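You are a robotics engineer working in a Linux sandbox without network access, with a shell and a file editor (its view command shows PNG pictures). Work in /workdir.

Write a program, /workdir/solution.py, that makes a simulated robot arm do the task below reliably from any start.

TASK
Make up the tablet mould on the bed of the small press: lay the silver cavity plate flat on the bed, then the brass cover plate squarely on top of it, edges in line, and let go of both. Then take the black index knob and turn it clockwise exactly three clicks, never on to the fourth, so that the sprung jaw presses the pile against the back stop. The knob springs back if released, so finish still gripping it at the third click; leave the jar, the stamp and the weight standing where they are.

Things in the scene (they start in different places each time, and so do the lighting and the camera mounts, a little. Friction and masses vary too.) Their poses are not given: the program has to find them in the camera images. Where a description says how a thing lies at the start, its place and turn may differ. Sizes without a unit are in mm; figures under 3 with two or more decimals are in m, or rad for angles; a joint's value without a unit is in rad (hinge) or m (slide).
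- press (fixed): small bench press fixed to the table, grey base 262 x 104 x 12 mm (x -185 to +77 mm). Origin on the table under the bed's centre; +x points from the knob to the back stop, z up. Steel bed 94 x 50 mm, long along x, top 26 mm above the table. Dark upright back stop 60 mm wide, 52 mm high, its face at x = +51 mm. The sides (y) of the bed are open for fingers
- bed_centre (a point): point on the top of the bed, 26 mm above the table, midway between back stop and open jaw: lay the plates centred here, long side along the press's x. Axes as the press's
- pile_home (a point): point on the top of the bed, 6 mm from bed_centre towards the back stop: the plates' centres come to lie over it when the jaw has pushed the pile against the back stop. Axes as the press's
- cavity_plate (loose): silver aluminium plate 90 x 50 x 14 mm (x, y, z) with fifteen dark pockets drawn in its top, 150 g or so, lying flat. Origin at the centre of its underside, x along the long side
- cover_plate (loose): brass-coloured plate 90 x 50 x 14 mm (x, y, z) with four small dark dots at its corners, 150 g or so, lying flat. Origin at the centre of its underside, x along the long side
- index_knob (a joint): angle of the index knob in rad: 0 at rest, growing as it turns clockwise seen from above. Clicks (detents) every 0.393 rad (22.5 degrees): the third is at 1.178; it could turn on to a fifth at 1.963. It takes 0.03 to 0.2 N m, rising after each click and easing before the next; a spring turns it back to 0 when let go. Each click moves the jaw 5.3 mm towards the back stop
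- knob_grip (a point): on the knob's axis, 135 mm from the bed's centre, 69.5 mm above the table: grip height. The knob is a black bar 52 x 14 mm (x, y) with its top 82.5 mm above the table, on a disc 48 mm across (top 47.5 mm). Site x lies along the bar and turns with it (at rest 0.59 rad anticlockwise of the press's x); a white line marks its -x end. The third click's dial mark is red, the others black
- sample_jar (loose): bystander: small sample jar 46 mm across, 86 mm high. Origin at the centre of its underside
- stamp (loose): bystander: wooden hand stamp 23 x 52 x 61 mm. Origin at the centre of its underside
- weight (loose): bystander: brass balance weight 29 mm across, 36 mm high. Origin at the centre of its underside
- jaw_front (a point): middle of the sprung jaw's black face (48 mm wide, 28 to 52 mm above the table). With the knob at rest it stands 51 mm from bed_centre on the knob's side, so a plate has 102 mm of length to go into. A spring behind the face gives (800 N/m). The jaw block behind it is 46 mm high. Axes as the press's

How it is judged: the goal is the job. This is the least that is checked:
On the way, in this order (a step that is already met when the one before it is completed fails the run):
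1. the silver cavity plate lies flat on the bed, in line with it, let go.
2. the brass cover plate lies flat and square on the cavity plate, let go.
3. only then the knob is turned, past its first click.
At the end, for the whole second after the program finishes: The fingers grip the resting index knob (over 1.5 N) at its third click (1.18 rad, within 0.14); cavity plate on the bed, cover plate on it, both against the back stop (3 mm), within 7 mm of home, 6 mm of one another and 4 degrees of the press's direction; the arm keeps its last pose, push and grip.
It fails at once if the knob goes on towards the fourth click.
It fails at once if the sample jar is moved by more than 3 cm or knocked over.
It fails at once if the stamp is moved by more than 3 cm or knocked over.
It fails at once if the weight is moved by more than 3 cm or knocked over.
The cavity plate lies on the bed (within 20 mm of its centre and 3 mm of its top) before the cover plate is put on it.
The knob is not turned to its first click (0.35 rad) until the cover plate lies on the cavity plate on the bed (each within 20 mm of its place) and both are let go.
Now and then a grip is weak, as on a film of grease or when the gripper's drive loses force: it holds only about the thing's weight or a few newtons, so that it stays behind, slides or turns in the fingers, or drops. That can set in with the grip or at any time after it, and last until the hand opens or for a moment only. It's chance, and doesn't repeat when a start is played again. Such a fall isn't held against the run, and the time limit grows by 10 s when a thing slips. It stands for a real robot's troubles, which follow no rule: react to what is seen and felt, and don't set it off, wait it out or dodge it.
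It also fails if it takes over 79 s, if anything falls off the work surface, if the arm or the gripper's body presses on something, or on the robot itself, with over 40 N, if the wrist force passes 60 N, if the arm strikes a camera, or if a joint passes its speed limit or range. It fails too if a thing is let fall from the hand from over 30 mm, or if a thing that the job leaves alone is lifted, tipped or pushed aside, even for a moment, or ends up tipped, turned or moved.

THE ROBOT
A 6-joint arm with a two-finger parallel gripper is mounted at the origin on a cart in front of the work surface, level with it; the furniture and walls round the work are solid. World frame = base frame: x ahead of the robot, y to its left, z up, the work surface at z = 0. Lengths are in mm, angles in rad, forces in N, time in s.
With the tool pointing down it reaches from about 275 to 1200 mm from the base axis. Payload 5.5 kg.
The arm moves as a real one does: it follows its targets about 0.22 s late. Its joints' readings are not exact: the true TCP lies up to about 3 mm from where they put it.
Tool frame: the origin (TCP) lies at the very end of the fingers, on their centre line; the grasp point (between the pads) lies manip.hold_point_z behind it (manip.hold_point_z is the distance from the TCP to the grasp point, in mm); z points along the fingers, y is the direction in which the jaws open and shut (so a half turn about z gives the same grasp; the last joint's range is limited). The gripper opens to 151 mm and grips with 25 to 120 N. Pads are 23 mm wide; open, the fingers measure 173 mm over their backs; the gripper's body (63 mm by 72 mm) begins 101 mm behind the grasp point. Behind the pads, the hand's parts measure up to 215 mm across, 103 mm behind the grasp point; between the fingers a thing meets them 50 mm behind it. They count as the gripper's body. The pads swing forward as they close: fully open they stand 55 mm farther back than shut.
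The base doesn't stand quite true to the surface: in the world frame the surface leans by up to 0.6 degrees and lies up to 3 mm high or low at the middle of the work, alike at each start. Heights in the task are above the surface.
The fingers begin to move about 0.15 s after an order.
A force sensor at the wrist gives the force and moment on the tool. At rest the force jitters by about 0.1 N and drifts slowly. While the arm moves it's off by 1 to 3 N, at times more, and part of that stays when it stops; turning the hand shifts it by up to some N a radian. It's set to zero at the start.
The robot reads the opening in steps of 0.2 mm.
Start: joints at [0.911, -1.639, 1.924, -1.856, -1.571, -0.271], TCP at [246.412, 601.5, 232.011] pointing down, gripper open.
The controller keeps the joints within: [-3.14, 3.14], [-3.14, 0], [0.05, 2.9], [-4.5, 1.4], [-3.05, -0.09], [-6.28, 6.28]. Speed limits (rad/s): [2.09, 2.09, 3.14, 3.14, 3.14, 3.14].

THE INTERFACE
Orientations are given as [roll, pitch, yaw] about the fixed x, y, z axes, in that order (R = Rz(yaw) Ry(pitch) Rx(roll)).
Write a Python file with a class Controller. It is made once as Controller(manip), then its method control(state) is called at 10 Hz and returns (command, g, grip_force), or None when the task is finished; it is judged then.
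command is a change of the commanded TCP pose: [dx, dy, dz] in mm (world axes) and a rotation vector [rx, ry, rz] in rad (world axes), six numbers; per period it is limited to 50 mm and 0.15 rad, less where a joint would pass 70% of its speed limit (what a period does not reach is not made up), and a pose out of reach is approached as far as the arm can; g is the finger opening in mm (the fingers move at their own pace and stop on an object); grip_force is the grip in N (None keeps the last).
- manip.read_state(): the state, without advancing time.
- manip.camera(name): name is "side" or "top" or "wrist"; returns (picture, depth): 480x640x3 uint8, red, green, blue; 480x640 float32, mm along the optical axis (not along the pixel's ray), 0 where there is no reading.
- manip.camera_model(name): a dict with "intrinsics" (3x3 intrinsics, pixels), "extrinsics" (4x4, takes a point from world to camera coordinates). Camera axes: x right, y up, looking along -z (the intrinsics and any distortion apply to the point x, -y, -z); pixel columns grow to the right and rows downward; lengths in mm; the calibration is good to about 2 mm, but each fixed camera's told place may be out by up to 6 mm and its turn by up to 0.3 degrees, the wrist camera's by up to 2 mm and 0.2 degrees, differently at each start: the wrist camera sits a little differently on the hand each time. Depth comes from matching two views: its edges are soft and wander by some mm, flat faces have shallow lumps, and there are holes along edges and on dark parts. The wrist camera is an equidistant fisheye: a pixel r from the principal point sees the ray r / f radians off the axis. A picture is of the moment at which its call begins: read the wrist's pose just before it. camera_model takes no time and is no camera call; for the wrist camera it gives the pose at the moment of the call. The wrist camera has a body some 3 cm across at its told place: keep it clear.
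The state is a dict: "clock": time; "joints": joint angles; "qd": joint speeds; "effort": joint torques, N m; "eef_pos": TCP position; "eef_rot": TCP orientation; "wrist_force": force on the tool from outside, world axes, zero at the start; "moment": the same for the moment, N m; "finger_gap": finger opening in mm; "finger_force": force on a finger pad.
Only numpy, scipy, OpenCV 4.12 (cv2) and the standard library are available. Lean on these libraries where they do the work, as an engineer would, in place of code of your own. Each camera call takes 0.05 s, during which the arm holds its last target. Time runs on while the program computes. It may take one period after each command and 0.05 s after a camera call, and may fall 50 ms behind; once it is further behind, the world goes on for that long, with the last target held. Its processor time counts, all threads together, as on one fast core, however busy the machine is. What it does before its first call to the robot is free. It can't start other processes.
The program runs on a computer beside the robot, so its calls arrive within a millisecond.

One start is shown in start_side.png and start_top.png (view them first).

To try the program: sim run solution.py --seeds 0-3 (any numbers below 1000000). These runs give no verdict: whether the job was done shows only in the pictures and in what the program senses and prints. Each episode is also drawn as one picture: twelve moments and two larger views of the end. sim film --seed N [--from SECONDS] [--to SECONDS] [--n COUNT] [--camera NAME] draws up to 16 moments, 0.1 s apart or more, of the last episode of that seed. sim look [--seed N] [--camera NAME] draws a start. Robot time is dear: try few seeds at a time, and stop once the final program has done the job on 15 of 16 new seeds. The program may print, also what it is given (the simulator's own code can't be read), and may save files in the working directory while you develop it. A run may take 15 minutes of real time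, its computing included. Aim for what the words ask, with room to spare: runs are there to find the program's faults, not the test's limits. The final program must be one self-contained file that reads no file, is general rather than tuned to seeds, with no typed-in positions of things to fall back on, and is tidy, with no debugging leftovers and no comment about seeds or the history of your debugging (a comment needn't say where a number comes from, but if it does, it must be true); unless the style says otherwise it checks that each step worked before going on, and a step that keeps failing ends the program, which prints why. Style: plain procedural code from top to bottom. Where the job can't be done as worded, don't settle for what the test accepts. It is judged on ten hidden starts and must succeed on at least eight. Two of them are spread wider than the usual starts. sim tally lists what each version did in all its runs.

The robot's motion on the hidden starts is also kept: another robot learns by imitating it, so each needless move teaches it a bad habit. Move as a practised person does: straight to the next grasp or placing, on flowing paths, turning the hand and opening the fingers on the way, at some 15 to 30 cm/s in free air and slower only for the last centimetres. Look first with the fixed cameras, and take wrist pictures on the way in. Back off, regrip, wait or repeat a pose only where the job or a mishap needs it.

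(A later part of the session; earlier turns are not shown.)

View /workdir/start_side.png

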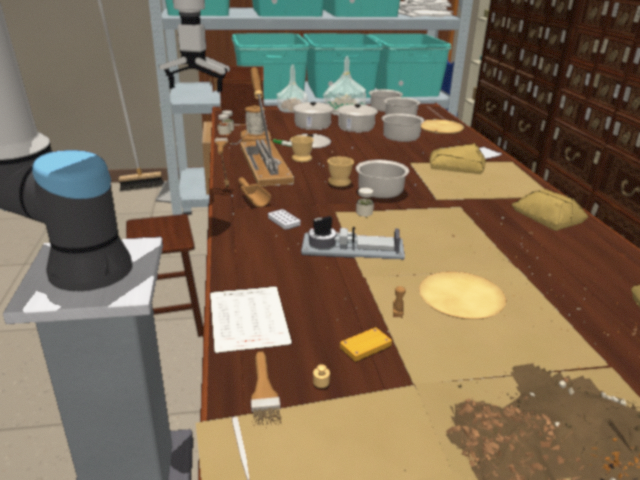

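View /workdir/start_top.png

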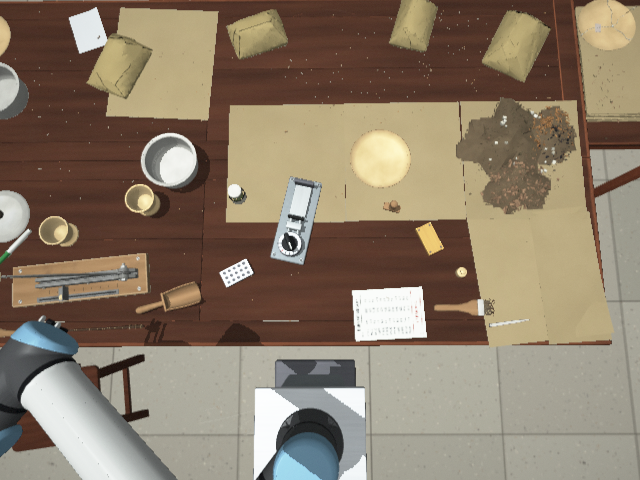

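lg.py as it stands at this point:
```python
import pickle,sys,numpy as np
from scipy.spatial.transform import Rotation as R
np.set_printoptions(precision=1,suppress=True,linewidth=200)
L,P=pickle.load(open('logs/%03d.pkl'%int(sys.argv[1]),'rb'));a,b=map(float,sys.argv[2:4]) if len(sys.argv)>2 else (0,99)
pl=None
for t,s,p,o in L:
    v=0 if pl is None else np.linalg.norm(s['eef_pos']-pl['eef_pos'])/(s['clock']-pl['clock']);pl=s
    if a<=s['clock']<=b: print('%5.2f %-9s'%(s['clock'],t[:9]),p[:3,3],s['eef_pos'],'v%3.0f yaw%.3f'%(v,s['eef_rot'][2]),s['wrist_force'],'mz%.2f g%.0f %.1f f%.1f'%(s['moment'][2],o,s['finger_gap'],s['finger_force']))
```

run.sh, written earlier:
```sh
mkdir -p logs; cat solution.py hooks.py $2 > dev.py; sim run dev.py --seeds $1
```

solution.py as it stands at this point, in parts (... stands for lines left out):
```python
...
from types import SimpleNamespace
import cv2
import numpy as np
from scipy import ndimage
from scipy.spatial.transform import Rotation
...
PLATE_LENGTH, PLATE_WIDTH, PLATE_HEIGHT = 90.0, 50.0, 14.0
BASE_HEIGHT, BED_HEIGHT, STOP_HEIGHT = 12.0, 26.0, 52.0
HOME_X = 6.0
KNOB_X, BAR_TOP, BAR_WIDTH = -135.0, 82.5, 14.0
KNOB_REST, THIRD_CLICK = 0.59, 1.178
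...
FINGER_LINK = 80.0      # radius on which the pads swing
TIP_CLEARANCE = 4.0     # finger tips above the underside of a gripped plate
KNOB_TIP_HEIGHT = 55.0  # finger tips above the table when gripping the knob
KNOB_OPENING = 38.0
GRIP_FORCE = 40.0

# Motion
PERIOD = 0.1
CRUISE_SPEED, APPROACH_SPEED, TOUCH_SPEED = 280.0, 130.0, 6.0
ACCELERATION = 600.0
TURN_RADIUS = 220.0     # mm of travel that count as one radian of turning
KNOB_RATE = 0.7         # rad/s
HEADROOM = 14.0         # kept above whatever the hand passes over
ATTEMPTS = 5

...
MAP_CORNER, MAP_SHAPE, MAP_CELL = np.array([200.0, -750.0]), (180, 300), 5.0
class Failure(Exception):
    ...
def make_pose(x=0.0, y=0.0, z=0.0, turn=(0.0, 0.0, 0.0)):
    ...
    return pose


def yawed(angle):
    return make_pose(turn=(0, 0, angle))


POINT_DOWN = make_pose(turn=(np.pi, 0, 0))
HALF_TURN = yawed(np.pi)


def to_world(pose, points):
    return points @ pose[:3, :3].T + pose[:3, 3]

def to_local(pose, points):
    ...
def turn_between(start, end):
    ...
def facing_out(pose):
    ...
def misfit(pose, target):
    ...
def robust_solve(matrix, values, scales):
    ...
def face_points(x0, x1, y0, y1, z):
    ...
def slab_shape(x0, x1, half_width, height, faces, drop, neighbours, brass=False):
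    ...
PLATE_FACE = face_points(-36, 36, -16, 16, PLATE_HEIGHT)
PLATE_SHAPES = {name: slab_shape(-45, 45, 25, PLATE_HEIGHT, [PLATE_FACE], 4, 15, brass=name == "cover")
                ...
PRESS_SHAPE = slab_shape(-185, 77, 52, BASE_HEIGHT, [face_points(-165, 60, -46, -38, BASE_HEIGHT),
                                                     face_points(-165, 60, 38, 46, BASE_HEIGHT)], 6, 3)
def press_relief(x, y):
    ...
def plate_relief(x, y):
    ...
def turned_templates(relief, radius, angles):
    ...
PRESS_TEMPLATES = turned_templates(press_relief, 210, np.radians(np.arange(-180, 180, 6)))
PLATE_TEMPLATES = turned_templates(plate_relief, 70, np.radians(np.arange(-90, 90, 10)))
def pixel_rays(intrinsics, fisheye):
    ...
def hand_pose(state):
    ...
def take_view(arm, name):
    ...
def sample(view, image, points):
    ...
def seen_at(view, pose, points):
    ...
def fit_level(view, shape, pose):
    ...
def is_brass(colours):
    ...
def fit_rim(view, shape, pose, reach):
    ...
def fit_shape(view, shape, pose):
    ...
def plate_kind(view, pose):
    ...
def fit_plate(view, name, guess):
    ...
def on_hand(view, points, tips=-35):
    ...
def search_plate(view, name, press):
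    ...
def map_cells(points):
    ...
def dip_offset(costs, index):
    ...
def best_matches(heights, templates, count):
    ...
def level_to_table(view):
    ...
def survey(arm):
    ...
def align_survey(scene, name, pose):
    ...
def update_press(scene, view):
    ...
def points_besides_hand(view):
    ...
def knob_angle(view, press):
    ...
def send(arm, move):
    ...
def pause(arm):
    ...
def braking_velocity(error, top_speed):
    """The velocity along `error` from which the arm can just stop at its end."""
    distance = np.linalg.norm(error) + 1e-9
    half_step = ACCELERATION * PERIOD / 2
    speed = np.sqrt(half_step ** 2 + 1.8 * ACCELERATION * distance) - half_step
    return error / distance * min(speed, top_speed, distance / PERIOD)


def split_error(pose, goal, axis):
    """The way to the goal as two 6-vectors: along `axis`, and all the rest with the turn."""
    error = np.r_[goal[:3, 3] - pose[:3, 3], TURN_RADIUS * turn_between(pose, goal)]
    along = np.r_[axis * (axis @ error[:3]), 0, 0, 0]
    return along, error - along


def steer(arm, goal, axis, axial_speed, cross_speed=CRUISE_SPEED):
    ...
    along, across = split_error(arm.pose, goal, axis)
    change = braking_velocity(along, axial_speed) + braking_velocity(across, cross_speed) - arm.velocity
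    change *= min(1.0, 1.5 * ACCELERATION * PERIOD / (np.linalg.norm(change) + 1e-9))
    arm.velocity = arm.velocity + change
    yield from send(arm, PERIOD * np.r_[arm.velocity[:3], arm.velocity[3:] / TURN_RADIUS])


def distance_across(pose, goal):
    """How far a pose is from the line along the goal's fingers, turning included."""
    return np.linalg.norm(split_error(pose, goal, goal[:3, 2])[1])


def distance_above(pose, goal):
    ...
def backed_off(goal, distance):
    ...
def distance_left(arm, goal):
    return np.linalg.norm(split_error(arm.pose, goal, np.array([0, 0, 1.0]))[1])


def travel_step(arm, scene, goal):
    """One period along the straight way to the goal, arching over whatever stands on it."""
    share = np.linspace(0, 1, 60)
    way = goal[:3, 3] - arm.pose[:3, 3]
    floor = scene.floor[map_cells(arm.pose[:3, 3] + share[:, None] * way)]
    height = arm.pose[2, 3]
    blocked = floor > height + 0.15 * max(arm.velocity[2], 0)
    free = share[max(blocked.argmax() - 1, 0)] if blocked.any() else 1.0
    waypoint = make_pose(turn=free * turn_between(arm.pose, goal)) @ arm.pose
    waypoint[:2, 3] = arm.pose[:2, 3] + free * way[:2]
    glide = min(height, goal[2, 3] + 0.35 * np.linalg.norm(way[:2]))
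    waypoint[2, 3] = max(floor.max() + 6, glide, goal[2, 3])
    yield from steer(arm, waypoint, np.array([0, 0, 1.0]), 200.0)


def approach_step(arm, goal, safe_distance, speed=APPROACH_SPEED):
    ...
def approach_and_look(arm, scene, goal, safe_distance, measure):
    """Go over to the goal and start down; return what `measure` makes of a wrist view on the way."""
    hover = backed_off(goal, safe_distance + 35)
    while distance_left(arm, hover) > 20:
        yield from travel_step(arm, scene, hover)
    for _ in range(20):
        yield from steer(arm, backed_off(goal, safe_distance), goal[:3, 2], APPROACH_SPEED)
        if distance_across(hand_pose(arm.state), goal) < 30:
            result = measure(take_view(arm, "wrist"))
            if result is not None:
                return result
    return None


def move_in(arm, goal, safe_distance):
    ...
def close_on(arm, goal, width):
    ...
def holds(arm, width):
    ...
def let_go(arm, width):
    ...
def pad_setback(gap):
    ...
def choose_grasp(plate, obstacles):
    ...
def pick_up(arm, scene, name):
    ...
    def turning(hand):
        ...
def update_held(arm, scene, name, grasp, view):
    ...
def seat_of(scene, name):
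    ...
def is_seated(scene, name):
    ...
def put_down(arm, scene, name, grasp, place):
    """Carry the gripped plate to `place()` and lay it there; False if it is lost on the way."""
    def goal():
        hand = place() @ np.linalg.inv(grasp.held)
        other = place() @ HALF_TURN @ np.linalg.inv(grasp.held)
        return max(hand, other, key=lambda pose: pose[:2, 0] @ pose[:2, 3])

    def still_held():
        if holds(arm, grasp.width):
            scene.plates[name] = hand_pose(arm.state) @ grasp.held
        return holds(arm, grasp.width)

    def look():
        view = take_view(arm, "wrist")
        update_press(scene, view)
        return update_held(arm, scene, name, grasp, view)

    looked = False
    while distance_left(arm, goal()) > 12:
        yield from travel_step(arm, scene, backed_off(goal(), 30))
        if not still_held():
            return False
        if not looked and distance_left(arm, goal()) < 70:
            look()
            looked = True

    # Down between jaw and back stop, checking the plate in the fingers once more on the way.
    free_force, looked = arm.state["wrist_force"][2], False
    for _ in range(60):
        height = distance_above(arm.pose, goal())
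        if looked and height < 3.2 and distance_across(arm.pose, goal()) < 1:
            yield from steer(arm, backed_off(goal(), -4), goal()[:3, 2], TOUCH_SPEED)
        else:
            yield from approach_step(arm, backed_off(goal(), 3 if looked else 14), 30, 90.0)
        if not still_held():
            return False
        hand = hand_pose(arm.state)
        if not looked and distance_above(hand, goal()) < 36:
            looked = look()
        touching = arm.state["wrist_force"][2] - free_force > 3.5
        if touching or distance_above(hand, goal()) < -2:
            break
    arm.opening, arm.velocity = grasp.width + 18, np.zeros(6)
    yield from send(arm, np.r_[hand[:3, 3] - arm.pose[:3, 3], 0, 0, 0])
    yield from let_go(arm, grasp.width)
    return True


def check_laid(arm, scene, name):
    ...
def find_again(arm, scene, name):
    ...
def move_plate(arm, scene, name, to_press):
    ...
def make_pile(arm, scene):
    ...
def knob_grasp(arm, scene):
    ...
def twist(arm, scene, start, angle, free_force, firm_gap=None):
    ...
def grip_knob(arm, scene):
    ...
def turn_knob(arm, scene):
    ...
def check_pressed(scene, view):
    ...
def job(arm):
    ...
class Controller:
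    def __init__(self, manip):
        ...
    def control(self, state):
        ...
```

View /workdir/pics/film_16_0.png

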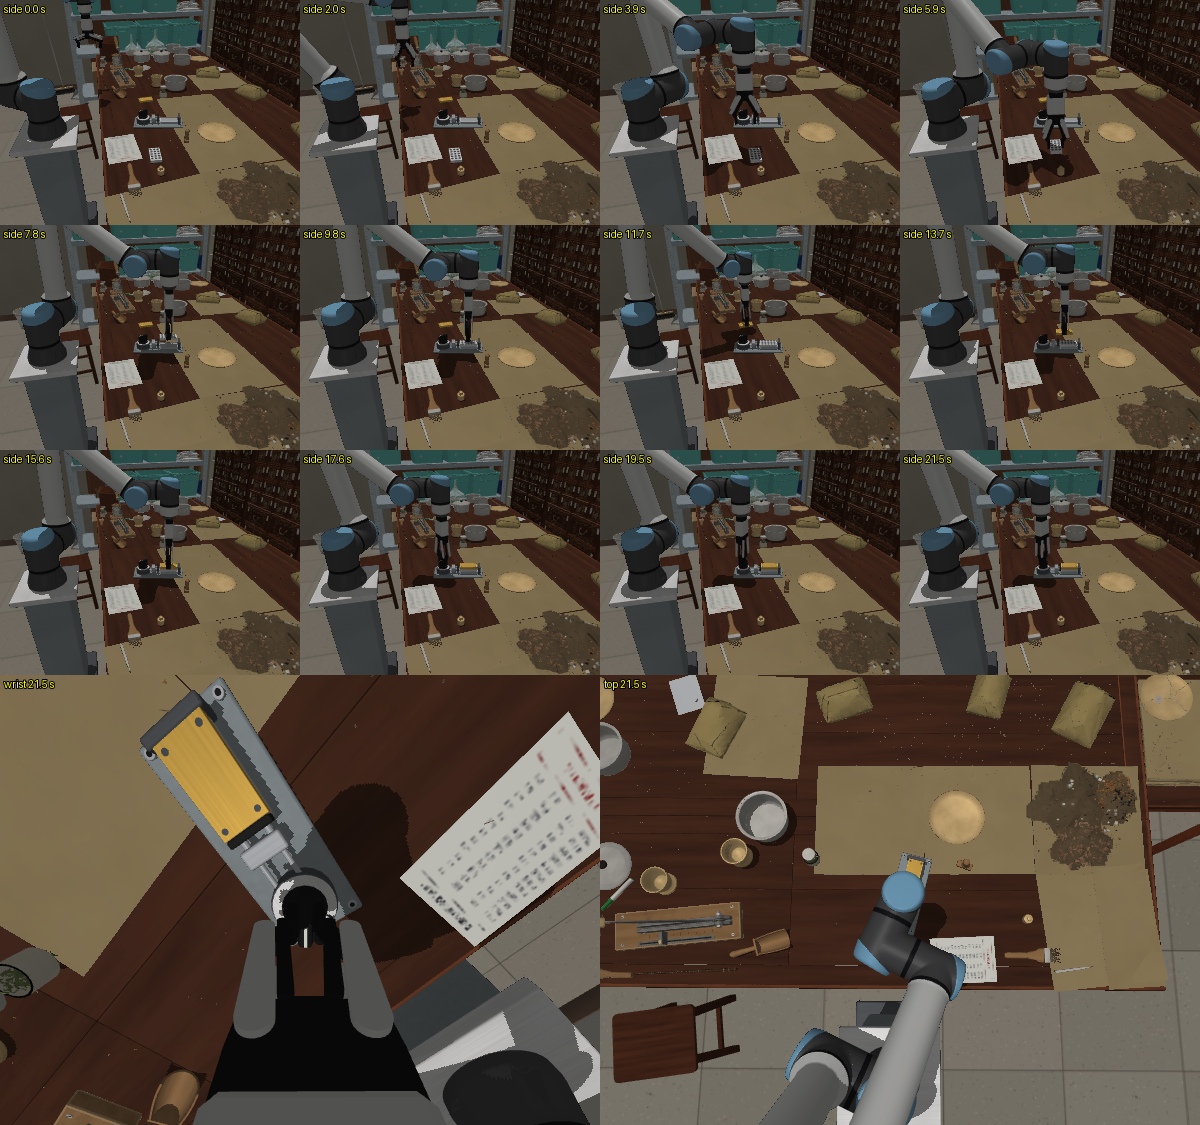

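```bash
cd /workdir; python3 - <<'E'
s=open('solution.py').read()
a=s.index("def split_error");b=s.index("def distance_across")
s=s[:a]+'''def split(motion, axis):
    """A motion as two 6-vectors: the part along `axis`, and all the rest with the turn."""
    along = np.r_[axis * (axis @ motion[:3]), 0, 0, 0]
    return along, motion - along


def way_to(pose, goal):
    return np.r_[goal[:3, 3] - pose[:3, 3], TURN_RADIUS * turn_between(pose, goal)]


def steer(arm, goal, axis, axial_speed, cross_speed=CRUISE_SPEED):
    """One period towards the goal; motion along `axis` and across it are paced separately."""
    for error, velocity, speed in zip(split(way_to(arm.pose, goal), axis), split(arm.velocity, axis),
                                      (axial_speed, cross_speed)):
        change = braking_velocity(error, speed) - velocity
        arm.velocity += change * min(1.0, 1.3 * ACCELERATION * PERIOD / (np.linalg.norm(change) + 1e-9))
    yield from send(arm, PERIOD * np.r_[arm.velocity[:3], arm.velocity[3:] / TURN_RADIUS])


'''+s[b:]
s=s.replace("split_error(pose, goal, goal[:3, 2])[1]","split(way_to(pose, goal), goal[:3, 2])[1]")
s=s.replace("split_error(arm.pose, goal, np.array([0, 0, 1.0]))[1]","split(way_to(arm.pose, goal), UP)[1]")
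s=s.replace("waypoint, np.array([0, 0, 1.0]), 200.0","waypoint, UP, CLIMB_SPEED")
s=s.replace("CRUISE_SPEED, APPROACH_SPEED, TOUCH_SPEED = 280.0, 130.0, 6.0","CRUISE_SPEED, CLIMB_SPEED, APPROACH_SPEED, LOWERING_SPEED, TOUCH_SPEED = 280.0, 200.0, 130.0, 90.0, 6.0")
s=s.replace("POINT_DOWN = make","UP = np.array([0.0, 0.0, 1.0])\nPOINT_DOWN = make")
s=s.replace("yield from approach_step(arm, backed_off(goal(), 3 if looked else 14), 30, 90.0)","""stop_short = 3 if looked else 14
            yield from approach_step(arm, backed_off(goal(), stop_short), over_stop - stop_short,
                                     LOWERING_SPEED)""")
s=s.replace("backed_off(goal(), 30))","backed_off(goal(), over_stop))")
s=s.replace("""    looked = False
    while distance_left""","""    over_stop = STOP_HEIGHT + 6 - to_local(scene.press, place()[:3, 3])[2]
    looked = False
    while distance_left""")
s=s.replace("hover = backed_off(goal, safe_distance + 35)","hover = backed_off(goal, safe_distance + 25)")
open('solution.py','w').write(s)
E
sed -i 's/^mkdir.*/mkdir -p logs; cat solution.py hooks.py $2 > dev.py; sim run dev.py --seeds $1 | sed "s\/array\/\/g;s\/  *\/ \/g" | grep -v "printed:"/' run.sh; bash run.sh 1-7
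```

```text
seed 1: ran (21.35 s, 0.4 s of it while the program computed)
 peaks (forces smoothed over 0.04 s; joint_speed as a share of its limit): {'wrist_N': 12.72, 'joint_speed': 0.38}
 /workdir/logs/005.pkl
 0.0 5.6 pick_up ok ('cavity', ([ 528.2, -389.5, -2.5, 0.8, -0.4, 32.7]), 48.0)
 5.6 9.4 put_down True (([ 0.1, -2.1, 4.8, -180. , -0.8, 0. ]), ([681.5, 75.3, -0.5, 0.6, 0.1, 12.6]))
 9.4 9.6 check_laid True [ 0.4 -0.4 0. -0.2 -0.1 -0.1]
 9.6 12.3 pick_up ok ('cover', ([525.4, 211.7, 0. , 0.3, 0.4, -62.2]), 48.192)
 12.3 15.4 put_down True (([ 0.6, -2. , 0.7, 180. , -0.1, 0. ]), ([681.2, 75.9, -0.6, 0.5, 0.1, 12.3]))
 15.4 15.6 check_laid True [-0. -0.2 0. -0.1 -0.1 -0.1]
 15.6 17.3 grip_knob None [680.9 73.9 -0.7 0.5 0.1 12.6]
 17.7 20.0 twist True (12.288, 39.76436197757721, ([1.4, 4.8, 0.3]))
 knob angle 1.1600075511432273 [686.5 75. -0.3 0.6 -0. 12.1]
 done: knob held at the third click, pile off home by 2.1, -0.3 mm
seed 2: ran (23.04 s, 0.39 s of it while the program computed)
 peaks (forces smoothed over 0.04 s; joint_speed as a share of its limit): {'wrist_N': 14.03, 'joint_speed': 0.41}
 /workdir/logs/003.pkl
 0.0 5.1 pick_up ok ('cavity', ([ 611.9, -238.9, -1.4, 0.3, -0.5, 76.3]), 48.0)
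 5.1 5.6 put_down False (([ 0., 0., -0., -180., 0., 0.]), ([589.6, -24.1, -1.4, 0. , 0. , -11.6]))
 the cavity plate was missed or slipped; looking for it
 5.6 6.4 find_again None [ 62.8 -204.1 0.3 -0.1 -0.2 -95.5]
 6.4 8.0 pick_up ok ('cavity', ([ 609.9, -237.4, -1. , -0.7, 0.4, -107.2]), 48.0)
 8.0 11.4 put_down True (([ 0.1, -0.4, 1.2, -180. , -0.2, -180. ]), ([585.6, -21.6, -0.3, 0.4, 0.1, -12. ]))
 11.4 11.6 check_laid True [ -0.5 -0.2 -0.1 -0.1 0.2 179.7]
 11.6 14.1 pick_up ok ('cover', ([507.6, 211.9, 0.8, 0.4, -0.1, 35.1]), 48.192)
 14.1 17.1 put_down True (([ -0.2, -0.3, 1.3, 180. , 0.1, -0. ]), ([585.4, -21.2, -0.3, 0.4, 0.2, -11.1]))
 17.1 17.3 check_laid True [ 0. -0. -0.1 0. -0.2 0.9]
 17.3 19.0 grip_knob None [585.6 -22.6 0. 0.4 0.1 -12.3]
 19.4 21.7 twist True (12.096, 40.005056262016296, ([ 4.1, 5. , -1. ]))
 knob angle 1.1737832908230588 [589.1 -23.3 -0.2 0.5 0.2 -12.7]
 done: knob held at the third click, pile off home by -0.3, -0.2 mm
seed 3: ran (19.84 s, 0.39 s of it while the program computed)
 peaks (forces smoothed over 0.04 s; joint_speed as a share of its limit): {'wrist_N': 15.29, 'joint_speed': 0.41}
 /workdir/logs/002.pkl
 0.0 5.3 pick_up ok ('cavity', ([ 539.6, -284.1, -0.9, 0.4, -0.4, 79. ]), 48.0)
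 5.3 8.7 put_down True (([ 0.1, -0.8, 0.9, 180. , 0.2, 0. ]), ([550.5, -61.3, 0.3, 0.6, 0.1, 2.2]))
 8.7 8.9 check_laid True [ 0.5 -0.8 0. 0. 0. 0.5]
 8.9 11.2 pick_up ok ('cover', ([454.9, 153.5, 1.2, 0.6, 0.1, -0.5]), 48.192)
 11.2 13.9 put_down True (([ 0.3, -0.7, 1. , 180. , -0. , 0. ]), ([550. , -60.4, 0. , 0.7, 0.2, 1.4]))
 13.9 14.1 check_laid True [ 0. -0.1 -0. 0. -0. -0.5]
 14.1 15.8 grip_knob None [550. -61.4 0.4 0.6 0.1 2. ]
 16.2 18.5 twist True (12.096, 40.046759247779846, ([ 3.4, -2.5, -1.3]))
 knob angle 1.1683581308020452 [554.4 -62.9 0.8 0.7 -0. 1.4]
 done: knob held at the third click, pile off home by 0.6, -2.2 mm
seed 4: ran (20.45 s, 0.4 s of it while the program computed)
 peaks (forces smoothed over 0.04 s; joint_speed as a share of its limit): {'wrist_N': 14.25, 'joint_speed': 0.31}
 /workdir/logs/004.pkl
 0.0 4.9 pick_up ok ('cavity', ([ 592. , -160.6, -2.7, 0.5, -0. , 21.1]), 48.192)
 4.9 8.0 put_down True (([ 0.5, -1.1, 0.9, -180. , 0.1, 0. ]), ([692.7, 68.2, -2. , 0.5, 0.2, -12.1]))
 8.0 8.2 check_laid True [-0.3 -0.4 -0. -0.2 -0.1 -0.1]
 8.2 11.1 pick_up ok ('cover', ([573. , 258.4, -1.3, 0.2, -0.2, 74.3]), 48.192)
 11.1 14.5 put_down True (([ 0.4, -1. , 0.9, -180. , -0. , 0. ]), ([692.8, 68.9, -2. , 0.6, 0.4, -12.8]))
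 14.5 14.7 check_laid True [ 0.3 -0.2 -0. 0.1 0.1 0.1]
 14.7 16.4 grip_knob None [692.5 68.1 -2.2 0.4 0.3 -12.4]
 16.8 19.1 twist True (12.288, 39.82395350933075, ([ 3.4, -1.9, -2.9]))
 knob angle 1.1550772199497858 [696.9 65.8 -2. 0.5 0.1 -12.8]
 done: knob held at the third click, pile off home by 0.5, -1.9 mm
seed 5: ran (20.75 s, 0.4 s of it while the program computed)
 peaks (forces smoothed over 0.04 s; joint_speed as a share of its limit): {'wrist_N': 13.2, 'joint_speed': 0.28}
 /workdir/logs/006.pkl
 0.0 4.3 pick_up ok ('cavity', ([527.3, 144. , -0.4, 0.3, 0.6, -38.7]), 48.192)
 4.3 7.6 put_down True (([ 0.6, -0.3, 0.9, -180. , 0.3, 0. ]), ([711.7, -11.9, -1.3, 0.5, 0.1, -6.7]))
 7.6 7.8 check_laid True [-0.4 -0.1 -0.1 0.2 -0.2 -0.8]
 7.8 11.1 pick_up ok ('cover', ([ 462. , -312.4, -2.2, 0.2, 0.7, -86.4]), 48.192)
 11.1 14.8 put_down True (([ 0.4, -0.4, 1. , -180. , 0.4, 0. ]), ([711.8, -12.9, -1.3, 0.7, 0.1, -6.5]))
 14.8 15.0 check_laid True [ 0.1 -0.3 -0.1 0.2 -0.2 0.2]
 15.0 16.7 grip_knob None [711.1 -11.8 -1.1 0.5 0.2 -6.5]
 17.1 19.4 twist True (12.288, 40.130483508110046, ([ 2.6, -4.4, -1.7]))
 knob angle 1.1798208252201294 [715.2 -15.4 -1.1 0.5 0.1 -7.2]
 done: knob held at the third click, pile off home by 0.1, -2.8 mm
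seed 6: ran (18.73 s, 0.38 s of it while the program computed)
 peaks (forces smoothed over 0.04 s; joint_speed as a share of its limit): {'wrist_N': 16.09, 'joint_speed': 0.33}
 /workdir/logs/007.pkl
 0.0 4.2 pick_up ok ('cavity', ([525.7, 260.7, 1.1, 0.4, 0.5, -50.6]), 48.0)
 4.2 7.6 put_down True (([ 0.5, -0.1, 0.6, 180. , 0.1, 0. ]), ([607.1, -4.7, 0.2, 0.7, 0.2, -3.9]))
 7.6 7.8 check_laid True [ 0.2 -0.2 0.1 -0. -0.1 0.3]
 7.8 10.1 pick_up ok ('cover', ([ 485.7, -197. , -0.5, 0.5, 0.3, -23.8]), 48.192)
 10.1 12.8 put_down True (([ 0.4, -0.2, 0.7, 180. , 0.2, 0. ]), ([607.3, -5.3, 0.2, 0.6, 0.1, -4. ]))
 12.8 13.0 check_laid True [-0.3 -0.2 0.1 -0.2 -0.2 0.2]
 13.0 14.7 grip_knob None [607.5 -5.3 0.1 0.5 0.2 -4. ]
 15.1 17.4 twist True (12.096, 40.04152715206146, ([ 3.1, -3.7, -3. ]))
 knob angle 1.1629097952563914 [611.5 -6.6 0.5 0.7 0. -4.3]
 done: knob held at the third click, pile off home by -0.4, -1.1 mm
seed 7: ran (20.02 s, 0.37 s of it while the program computed)
 peaks (forces smoothed over 0.04 s; joint_speed as a share of its limit): {'wrist_N': 15.72, 'joint_speed': 0.26}
 /workdir/logs/008.pkl
 0.0 5.7 pick_up ok ('cavity', ([ 658.5, -251.7, -2.7, 0.7, 0.4, -34.3]), 48.0)
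 5.7 9.3 put_down True (([ 0.8, -1.2, 0.4, 180. , 0.1, 0. ]), ([606. , 133.3, -0.8, 0.4, 0.6, -8.1]))
 9.3 9.5 check_laid True [ 0.1 0. 0.2 -0.1 -0.2 0.5]
 9.5 11.6 pick_up ok ('cover', ([615.7, 299.3, -0.6, 0.3, 0.3, -9.9]), 48.0)
 11.6 14.1 put_down True (([ 0.1, -1.1, 0.6, 180. , -0. , 0. ]), ([605.9, 134.2, -1.1, 0.5, 0.3, -8.5]))
 14.1 14.3 check_laid True [ 0. 0.1 0.2 -0.1 -0.2 0.5]
 14.3 16.0 grip_knob None [605.9 132.7 -1.4 0.4 0.3 -8.1]
 16.4 18.7 twist True (12.288, 40.148853063583374, ([ 2.6, 1. , -3. ]))
 knob angle 1.1680935591536366 [611.1 131.5 -1.1 0.5 0.2 -8.5]
 done: knob held at the third click, pile off home by 0.8, -0.8 mm
seed 1 drawn, picture: /workdir/pics/film_23_1.png
seed 2 drawn, picture: /workdir/pics/film_23_2.png
seed 3 drawn, picture: /workdir/pics/film_23_3.png
seed 4 drawn, picture: /workdir/pics/film_23_4.png
seed 5 drawn, picture: /workdir/pics/film_23_5.png
seed 6 drawn, picture: /workdir/pics/film_23_6.png
seed 7 drawn, picture: /workdir/pics/film_23_7.png
7 run
```

```bash
cd /workdir; python3 lg.py 3 4.8 8.3; echo; python3 lg.py 5 5.3 9.5 | cut -c1-150
```

```text
 4.89 pick_up   [ 611.9 -238.9   -1.4] [ 611.8 -238.8   -0.5] v 12 yaw1.332 [ 0.2 -0.3 -0.2] mz0.00 g40 65.7 f0.0
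 4.99 pick_up   [ 611.9 -238.9   -1.4] [ 611.9 -238.9   -1. ] v  5 yaw1.332 [-0.5  1.3  6.9] mz0.02 g40 49.7 f3.2
 5.09 put_down  [ 611.9 -238.9    6.4] [ 612.3 -239.2   -0.6] v  7 yaw1.332 [-2.4  2.1 12.4] mz-0.01 g40 48.0 f42.5
 5.19 put_down  [ 611.9 -238.9   22. ] [ 612.2 -239.1   -0.5] v  2 yaw1.332 [ 0.8 -0.4 -1.1] mz0.00 g40 48.0 f41.7
 5.29 put_down  [ 611.4 -234.7   41.3] [ 611.6 -238.7    1.8] v 24 yaw1.332 [-0.2  0.3 -3.4] mz-0.00 g40 48.8 f24.9
 5.39 put_down  [ 610.6 -226.4   55.2] [ 611.5 -238.5   10. ] v 82 yaw1.331 [-0.3  0.5 -3.2] mz-0.00 g40 49.0 f21.1
 5.49 put_down  [ 609.3 -213.8   63.9] [ 611.6 -237.    23.2] v133 yaw1.319 [-0.7 -0.2  0.1] mz-0.00 g40 48.4 f0.0
 5.59 find_agai [ 607.5 -207.9   79.5] [ 611.5 -232.8   38. ] v154 yaw1.286 [-0.6  0.2  0.8] mz0.01 g80 39.9 f0.0
 5.69 find_agai [ 605.7 -208.    89.8] [ 610.8 -225.    50.9] v151 yaw1.230 [ 0.7  0.1 -0.6] mz-0.00 g80 39.9 f0.0
 5.79 find_agai [ 603.9 -213.5   94.9] [ 609.4 -217.1   63.7] v151 yaw1.163 [ 0.3  1.  -0.2] mz0.00 g80 46.3 f0.0
 5.89 find_agai [ 602.4 -223.5   95. ] [ 607.9 -212.5   75.9] v132 yaw1.103 [ 0.5 -0.1  0.9] mz0.01 g80 62.4 f0.0
 5.99 find_agai [ 601.6 -236.9   95. ] [ 606.2 -212.3   85.3] v 95 yaw1.059 [-0.   1.   0.7] mz0.00 g80 78.3 f0.0
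 6.09 find_agai [ 601.5 -248.3   95. ] [ 604.6 -216.8   90.7] v 72 yaw1.037 [-0.6  0.6  0.6] mz-0.01 g80 80.1 f0.0
 6.19 find_agai [ 601.5 -255.9   95. ] [ 603.2 -225.3   93.2] v 89 yaw1.041 [-0.3  0.3  0.3] mz-0.01 g80 80.1 f0.0
 6.29 find_agai [ 601.4 -259.7   95. ] [ 602.4 -235.6   94.3] v104 yaw1.066 [ 0.2 -0.3  0. ] mz0.01 g80 80.1 f0.0
 6.39 pick_up   [ 603.3 -256.9   87.2] [ 602.  -245.1   94.7] v 96 yaw1.097 [-0.2 -0.3 -0.8] mz0.00 g72 80.1 f0.0
 6.54 pick_up   [ 606.7 -246.7   72. ] [ 601.8 -254.6   94.7] v 63 yaw1.134 [ 0.5 -0.9  0.7] mz-0.00 g72 80.1 f0.0
 6.64 pick_up   [ 609.  -240.1   59. ] [ 602.6 -256.2   91.8] v 34 yaw1.157 [-0.7 -1.2  0.5] mz-0.01 g72 73.7 f0.0
 6.74 pick_up   [ 610.3 -237.9   46. ] [ 604.4 -253.2   83.8] v 87 yaw1.187 [ 0.9 -0.4  0.4] mz-0.02 g72 72.0 f0.0
 6.89 pick_up   [ 610.2 -237.7   33. ] [ 607.2 -245.2   68.2] v118 yaw1.229 [0.1 0.1 0.9] mz-0.01 g72 72.0 f0.0
 6.99 pick_up   [ 610.1 -237.6   20. ] [ 608.8 -241.7   58.2] v107 yaw1.248 [ 0.3 -0.4  0.4] mz-0.00 g72 72.0 f0.0
 7.09 pick_up   [ 610.  -237.5    7.6] [ 609.7 -239.7   46.8] v117 yaw1.260 [0.2 0.2 0.4] mz0.00 g72 72.0 f0.0
 7.19 pick_up   [ 609.9 -237.4    0.5] [ 610.1 -238.6   34.5] v124 yaw1.267 [0.5 0.  0.1] mz-0.00 g72 72.0 f0.0
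 7.29 pick_up   [ 609.9 -237.4   -1. ] [ 610.2 -238.1   22.2] v123 yaw1.269 [-0.1 -0.5  0.3] mz0.00 g72 72.0 f0.0
 7.39 pick_up   [ 609.9 -237.4   -1. ] [ 610.  -237.7   11.7] v105 yaw1.270 [-0.3  0.  -0.9] mz-0.01 g72 72.0 f0.0
 7.49 pick_up   [ 609.9 -237.4   -1. ] [ 609.8 -237.4    5. ] v 68 yaw1.271 [ 0.2 -0.  -0.5] mz0.00 g72 72.0 f0.0
 7.59 pick_up   [ 609.9 -237.4   -1. ] [ 609.8 -237.4    1.6] v 34 yaw1.271 [ 0.2 -0.2  0.1] mz0.01 g40 72.0 f0.0
 7.69 pick_up   [ 609.9 -237.4   -1. ] [ 609.9 -237.3    0.1] v 15 yaw1.271 [-0.1 -0.1 -0.1] mz0.00 g40 72.0 f0.0
 7.79 pick_up   [ 609.9 -237.4   -1. ] [ 609.9 -237.4   -0.6] v  7 yaw1.271 [-0.   0.1 -0.2] mz-0.00 g40 65.7 f0.0
 7.89 pick_up   [ 609.9 -237.4   -1. ] [ 609.9 -237.4   -0.8] v  3 yaw1.271 [ 4.8 -0.9  5.6] mz-0.01 g40 49.7 f4.1
 7.99 put_down  [ 609.9 -237.4    6.8] [ 610.4 -237.7   -0.4] v  7 yaw1.271 [-1.   1.1  9.1] mz-0.01 g40 48.0 f42.7
 8.09 put_down  [ 609.9 -237.4   22.4] [ 610.2 -237.6   -0.3] v  2 yaw1.271 [ 0.5 -0.4 -1.3] mz0.00 g40 48.0 f41.7
 8.19 put_down  [ 609.5 -233.1   41.5] [ 609.6 -237.1    2.1] v 25 yaw1.271 [ 0.3 -0.2 -3. ] mz-0.01 g40 48.0 f41.7
 8.29 put_down  [ 608.8 -224.6   55.4] [ 609.5 -237.    10.3] v 82 yaw1.270 [-0.5 -0.1 -3.2] mz0.00 g40 48.0 f41.7

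 5.30 pick_up   [ 528.2 -389.5   -2.5] [ 528.1 -389.3   -1.1] v 20 yaw0.571 [-0.3 -0.1  0. ] mz0.00 g40 72.0 f0.0
 5.40 pick_up   [ 528.2 -389.5   -2.5] [ 528.2 -389.4   -1.9] v  8 yaw0.571 [-0.2 -0.2 -0.2] mz-0.01 g40 65.7 f0.0
 5.50 pick_up   [ 528.2 -389.5   -2.5] [ 528.3 -389.5   -2.2] v  3 yaw0.571 [-2.7  2.2  8.1] mz0.03 g40 49.7 f4.2
 5.60 put_down  [ 528.2 -389.5    5.3] [ 528.6 -389.9   -1.9] v  6 yaw0.571 [-1.5  1.6 10.2] mz0.00 g40 48.0 f43.0
 5.70 put_down  [ 528.2 -389.5   20.9] [ 528.5 -389.8   -1.7] v  2 yaw0.571 [ 0.2 -0.6 -1.5] mz-0.01 g40 48.0 f41.9
 5.80 put_down  [ 530.7 -382.2   40.4] [ 528.  -389.2    0.6] v 25 yaw0.571 [-0.1  0.1 -3.1] mz-0.01 g40 48.0 f41.8
 5.90 put_down  [ 535.5 -367.5   54.5] [ 528.1 -388.8    8.8] v 82 yaw0.570 [-0.9 -0.3 -3.1] mz-0.00 g40 48.0 f41.8
 6.00 put_down  [ 542.8 -345.6   63.5] [ 529.2 -386.2   22.2] v137 yaw0.568 [-1.3 -1.9 -1.6] mz-0.01 g40 48.0 f41.8
 6.10 put_down  [ 551.6 -319.4   66.9] [ 532.2 -378.6   37. ] v169 yaw0.562 [-0.9 -1.1 -1.2] mz-0.00 g40 48.0 f41.8
 6.20 put_down  [ 560.3 -293.1   66.9] [ 537.2 -364.6   49.7] v196 yaw0.551 [-1.1 -0.6 -0.4] mz0.00 g40 48.0 f41.8
 6.30 put_down  [ 569.1 -266.9   66.9] [ 544.  -344.8   58.5] v227 yaw0.536 [-0.  -0.9 -1.4] mz0.00 g40 48.0 f41.9
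 6.40 put_down  [ 577.8 -240.6   66.9] [ 551.9 -321.4   63.1] v251 yaw0.519 [-0.2  0.8 -0.7] mz0.00 g40 48.0 f41.9
 6.50 put_down  [ 586.6 -214.4   66.9] [ 560.3 -296.4   65.3] v265 yaw0.500 [-0.1 -0.8 -1.7] mz-0.00 g40 49.3 f16.5
 6.60 put_down  [ 595.3 -188.1   66.9] [ 568.8 -270.6   66.1] v272 yaw0.481 [-0.6  0.1 -2.3] mz0.00 g40 47.4 f47.7
 6.70 put_down  [ 604.1 -161.9   66.9] [ 577.5 -244.6   66.5] v274 yaw0.462 [-1.7 -2.  -1. ] mz-0.00 g40 47.4 f47.7
 6.80 put_down  [ 612.8 -135.7   66.9] [ 586.2 -218.5   66.6] v275 yaw0.442 [-1.1  0.6 -3.1] mz0.00 g40 47.4 f47.7
 6.90 put_down  [ 621.6 -109.4   66.9] [ 594.9 -192.4   66.7] v276 yaw0.422 [-0.2 -0.2 -2.2] mz-0.01 g40 47.4 f47.7
 7.00 put_down  [630.3 -83.2  66.9] [ 603.7 -166.2   66.7] v276 yaw0.403 [-0.8 -0.3 -1.8] mz0.01 g40 47.4 f47.7
 7.10 put_down  [639.  -56.9  66.9] [ 612.4 -140.    66.7] v276 yaw0.383 [-0.8  0.5 -1.3] mz-0.00 g40 47.4 f47.7
 7.20 put_down  [647.8 -30.7  66.9] [ 621.1 -113.8   66.8] v276 yaw0.363 [-1.2  0.5 -2.3] mz0.01 g40 47.4 f47.7
 7.30 put_down  [656.5  -4.4  66.9] [629.8 -87.6  66.8] v276 yaw0.344 [-0.4 -1.3 -2.3] mz0.01 g40 47.4 f47.7
 7.40 put_down  [664.9  20.6  66.9] [638.6 -61.5  66.8] v276 yaw0.324 [-0.7 -0.8 -1.5] mz-0.01 g40 47.4 f47.7
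 7.50 put_down  [671.6  40.5  66.9] [647.3 -35.3  66.8] v276 yaw0.304 [-0.3 -0.6 -0.8] mz0.01 g40 47.4 f47.7
 7.65 put_down  [676.6  55.5  66.9] [658.8  -0.1  66.8] v247 yaw0.278 [-0.6 -0.2 -1.4] mz-0.00 g40 47.4 f47.7
 7.75 put_down  [680.   65.5  66.9] [664.8  18.7  66.8] v197 yaw0.264 [-0.7 -0.7 -0.8] mz0.00 g40 47.4 f47.7
 7.85 put_down  [681.7  70.7  62.8] [670.4  35.8  66.8] v181 yaw0.250 [-0.9  1.3 -1.7] mz0.00 g40 47.4 f47.7
 7.95 put_down  [681.9  71.2  53.8] [675.   50.   66.6] v149 yaw0.238 [ 0.6  1.  -0.8] mz-0.01 g40 47.4 f47.7
 8.05 put_down  [681.7  72.8  44.8] [678.4  60.2  65. ] v109 yaw0.230 [-0.7  1.5 -1.5] mz0.00 g40 47.4 f47.7
 8.20 put_down  [681.8  72.9  36.2] [680.8  67.9  58.3] v 70 yaw0.224 [-0.3  0.9 -1.7] mz0.01 g40 47.4 f47.7
 8.30 put_down  [681.9  72.9  33.2] [681.4  70.3  52.4] v 64 yaw0.222 [-0.7  0.7 -0.8] mz-0.01 g40 47.4 f47.7
 8.40 put_down  [681.9  72.9  32.6] [681.6  71.7  45.2] v 73 yaw0.220 [ 0.   0.1 -1.7] mz-0.00 g40 47.4 f47.7
 8.50 put_down  [681.9  72.9  32. ] [681.5  72.4  39.2] v 61 yaw0.220 [-0.2  0.1 -2.3] mz0.01 g40 47.4 f47.7
 8.60 put_down  [681.9  72.9  31.4] [681.5  72.7  35.5] v 37 yaw0.219 [-0.6  0.5 -2.1] mz-0.01 g40 47.4 f47.7
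 8.70 put_down  [681.9  72.9  30.8] [681.6  72.8  33.6] v 20 yaw0.219 [-0.4  0.  -1.9] mz-0.01 g40 47.4 f47.7
 8.80 put_down  [681.9  72.9  30.2] [681.7  72.9  32.4] v 12 yaw0.219 [-0.4  0.  -1.8] mz-0.00 g40 47.4 f47.7
 8.90 put_down  [681.9  72.9  29.6] [681.7  72.9  31.5] v  8 yaw0.219 [-0.5 -0.  -1.6] mz-0.00 g40 47.4 f47.7
 9.00 put_down  [681.9  72.9  29. ] [681.7  72.9  30.8] v  7 yaw0.219 [-0.4 -0.  -1.7] mz-0.00 g40 47.4 f47.7
 9.10 put_down  [681.9  73.   28.4] [681.7  73.   30.2] v  6 yaw0.219 [-0.9 -0.   0.4] mz-0.02 g40 47.4 f48.0
 9.20 put_down  [682.2  72.9  30. ] [682.2  72.9  30. ] v  5 yaw0.219 [-2.   0.3  8.5] mz-0.02 g68 47.4 f48.7
 9.30 put_down  [682.2  72.9  30. ] [682.6  72.8  30. ] v  5 yaw0.219 [-2.7  0.5 12.5] mz0.01 g68 47.4 f49.1
 9.40 check_lai [682.1  72.8  37.8] [682.3  72.9  29.7] v  4 yaw0.219 [-0.7  0.2 -0.3] mz0.01 g68 53.8 f0.0
 9.50 check_lai [682.   72.6  50.8] [682.   72.9  29.9] v  4 yaw0.219 [-0.4  0.1 -0.6] mz-0.01 g68 67.6 f0.0
```

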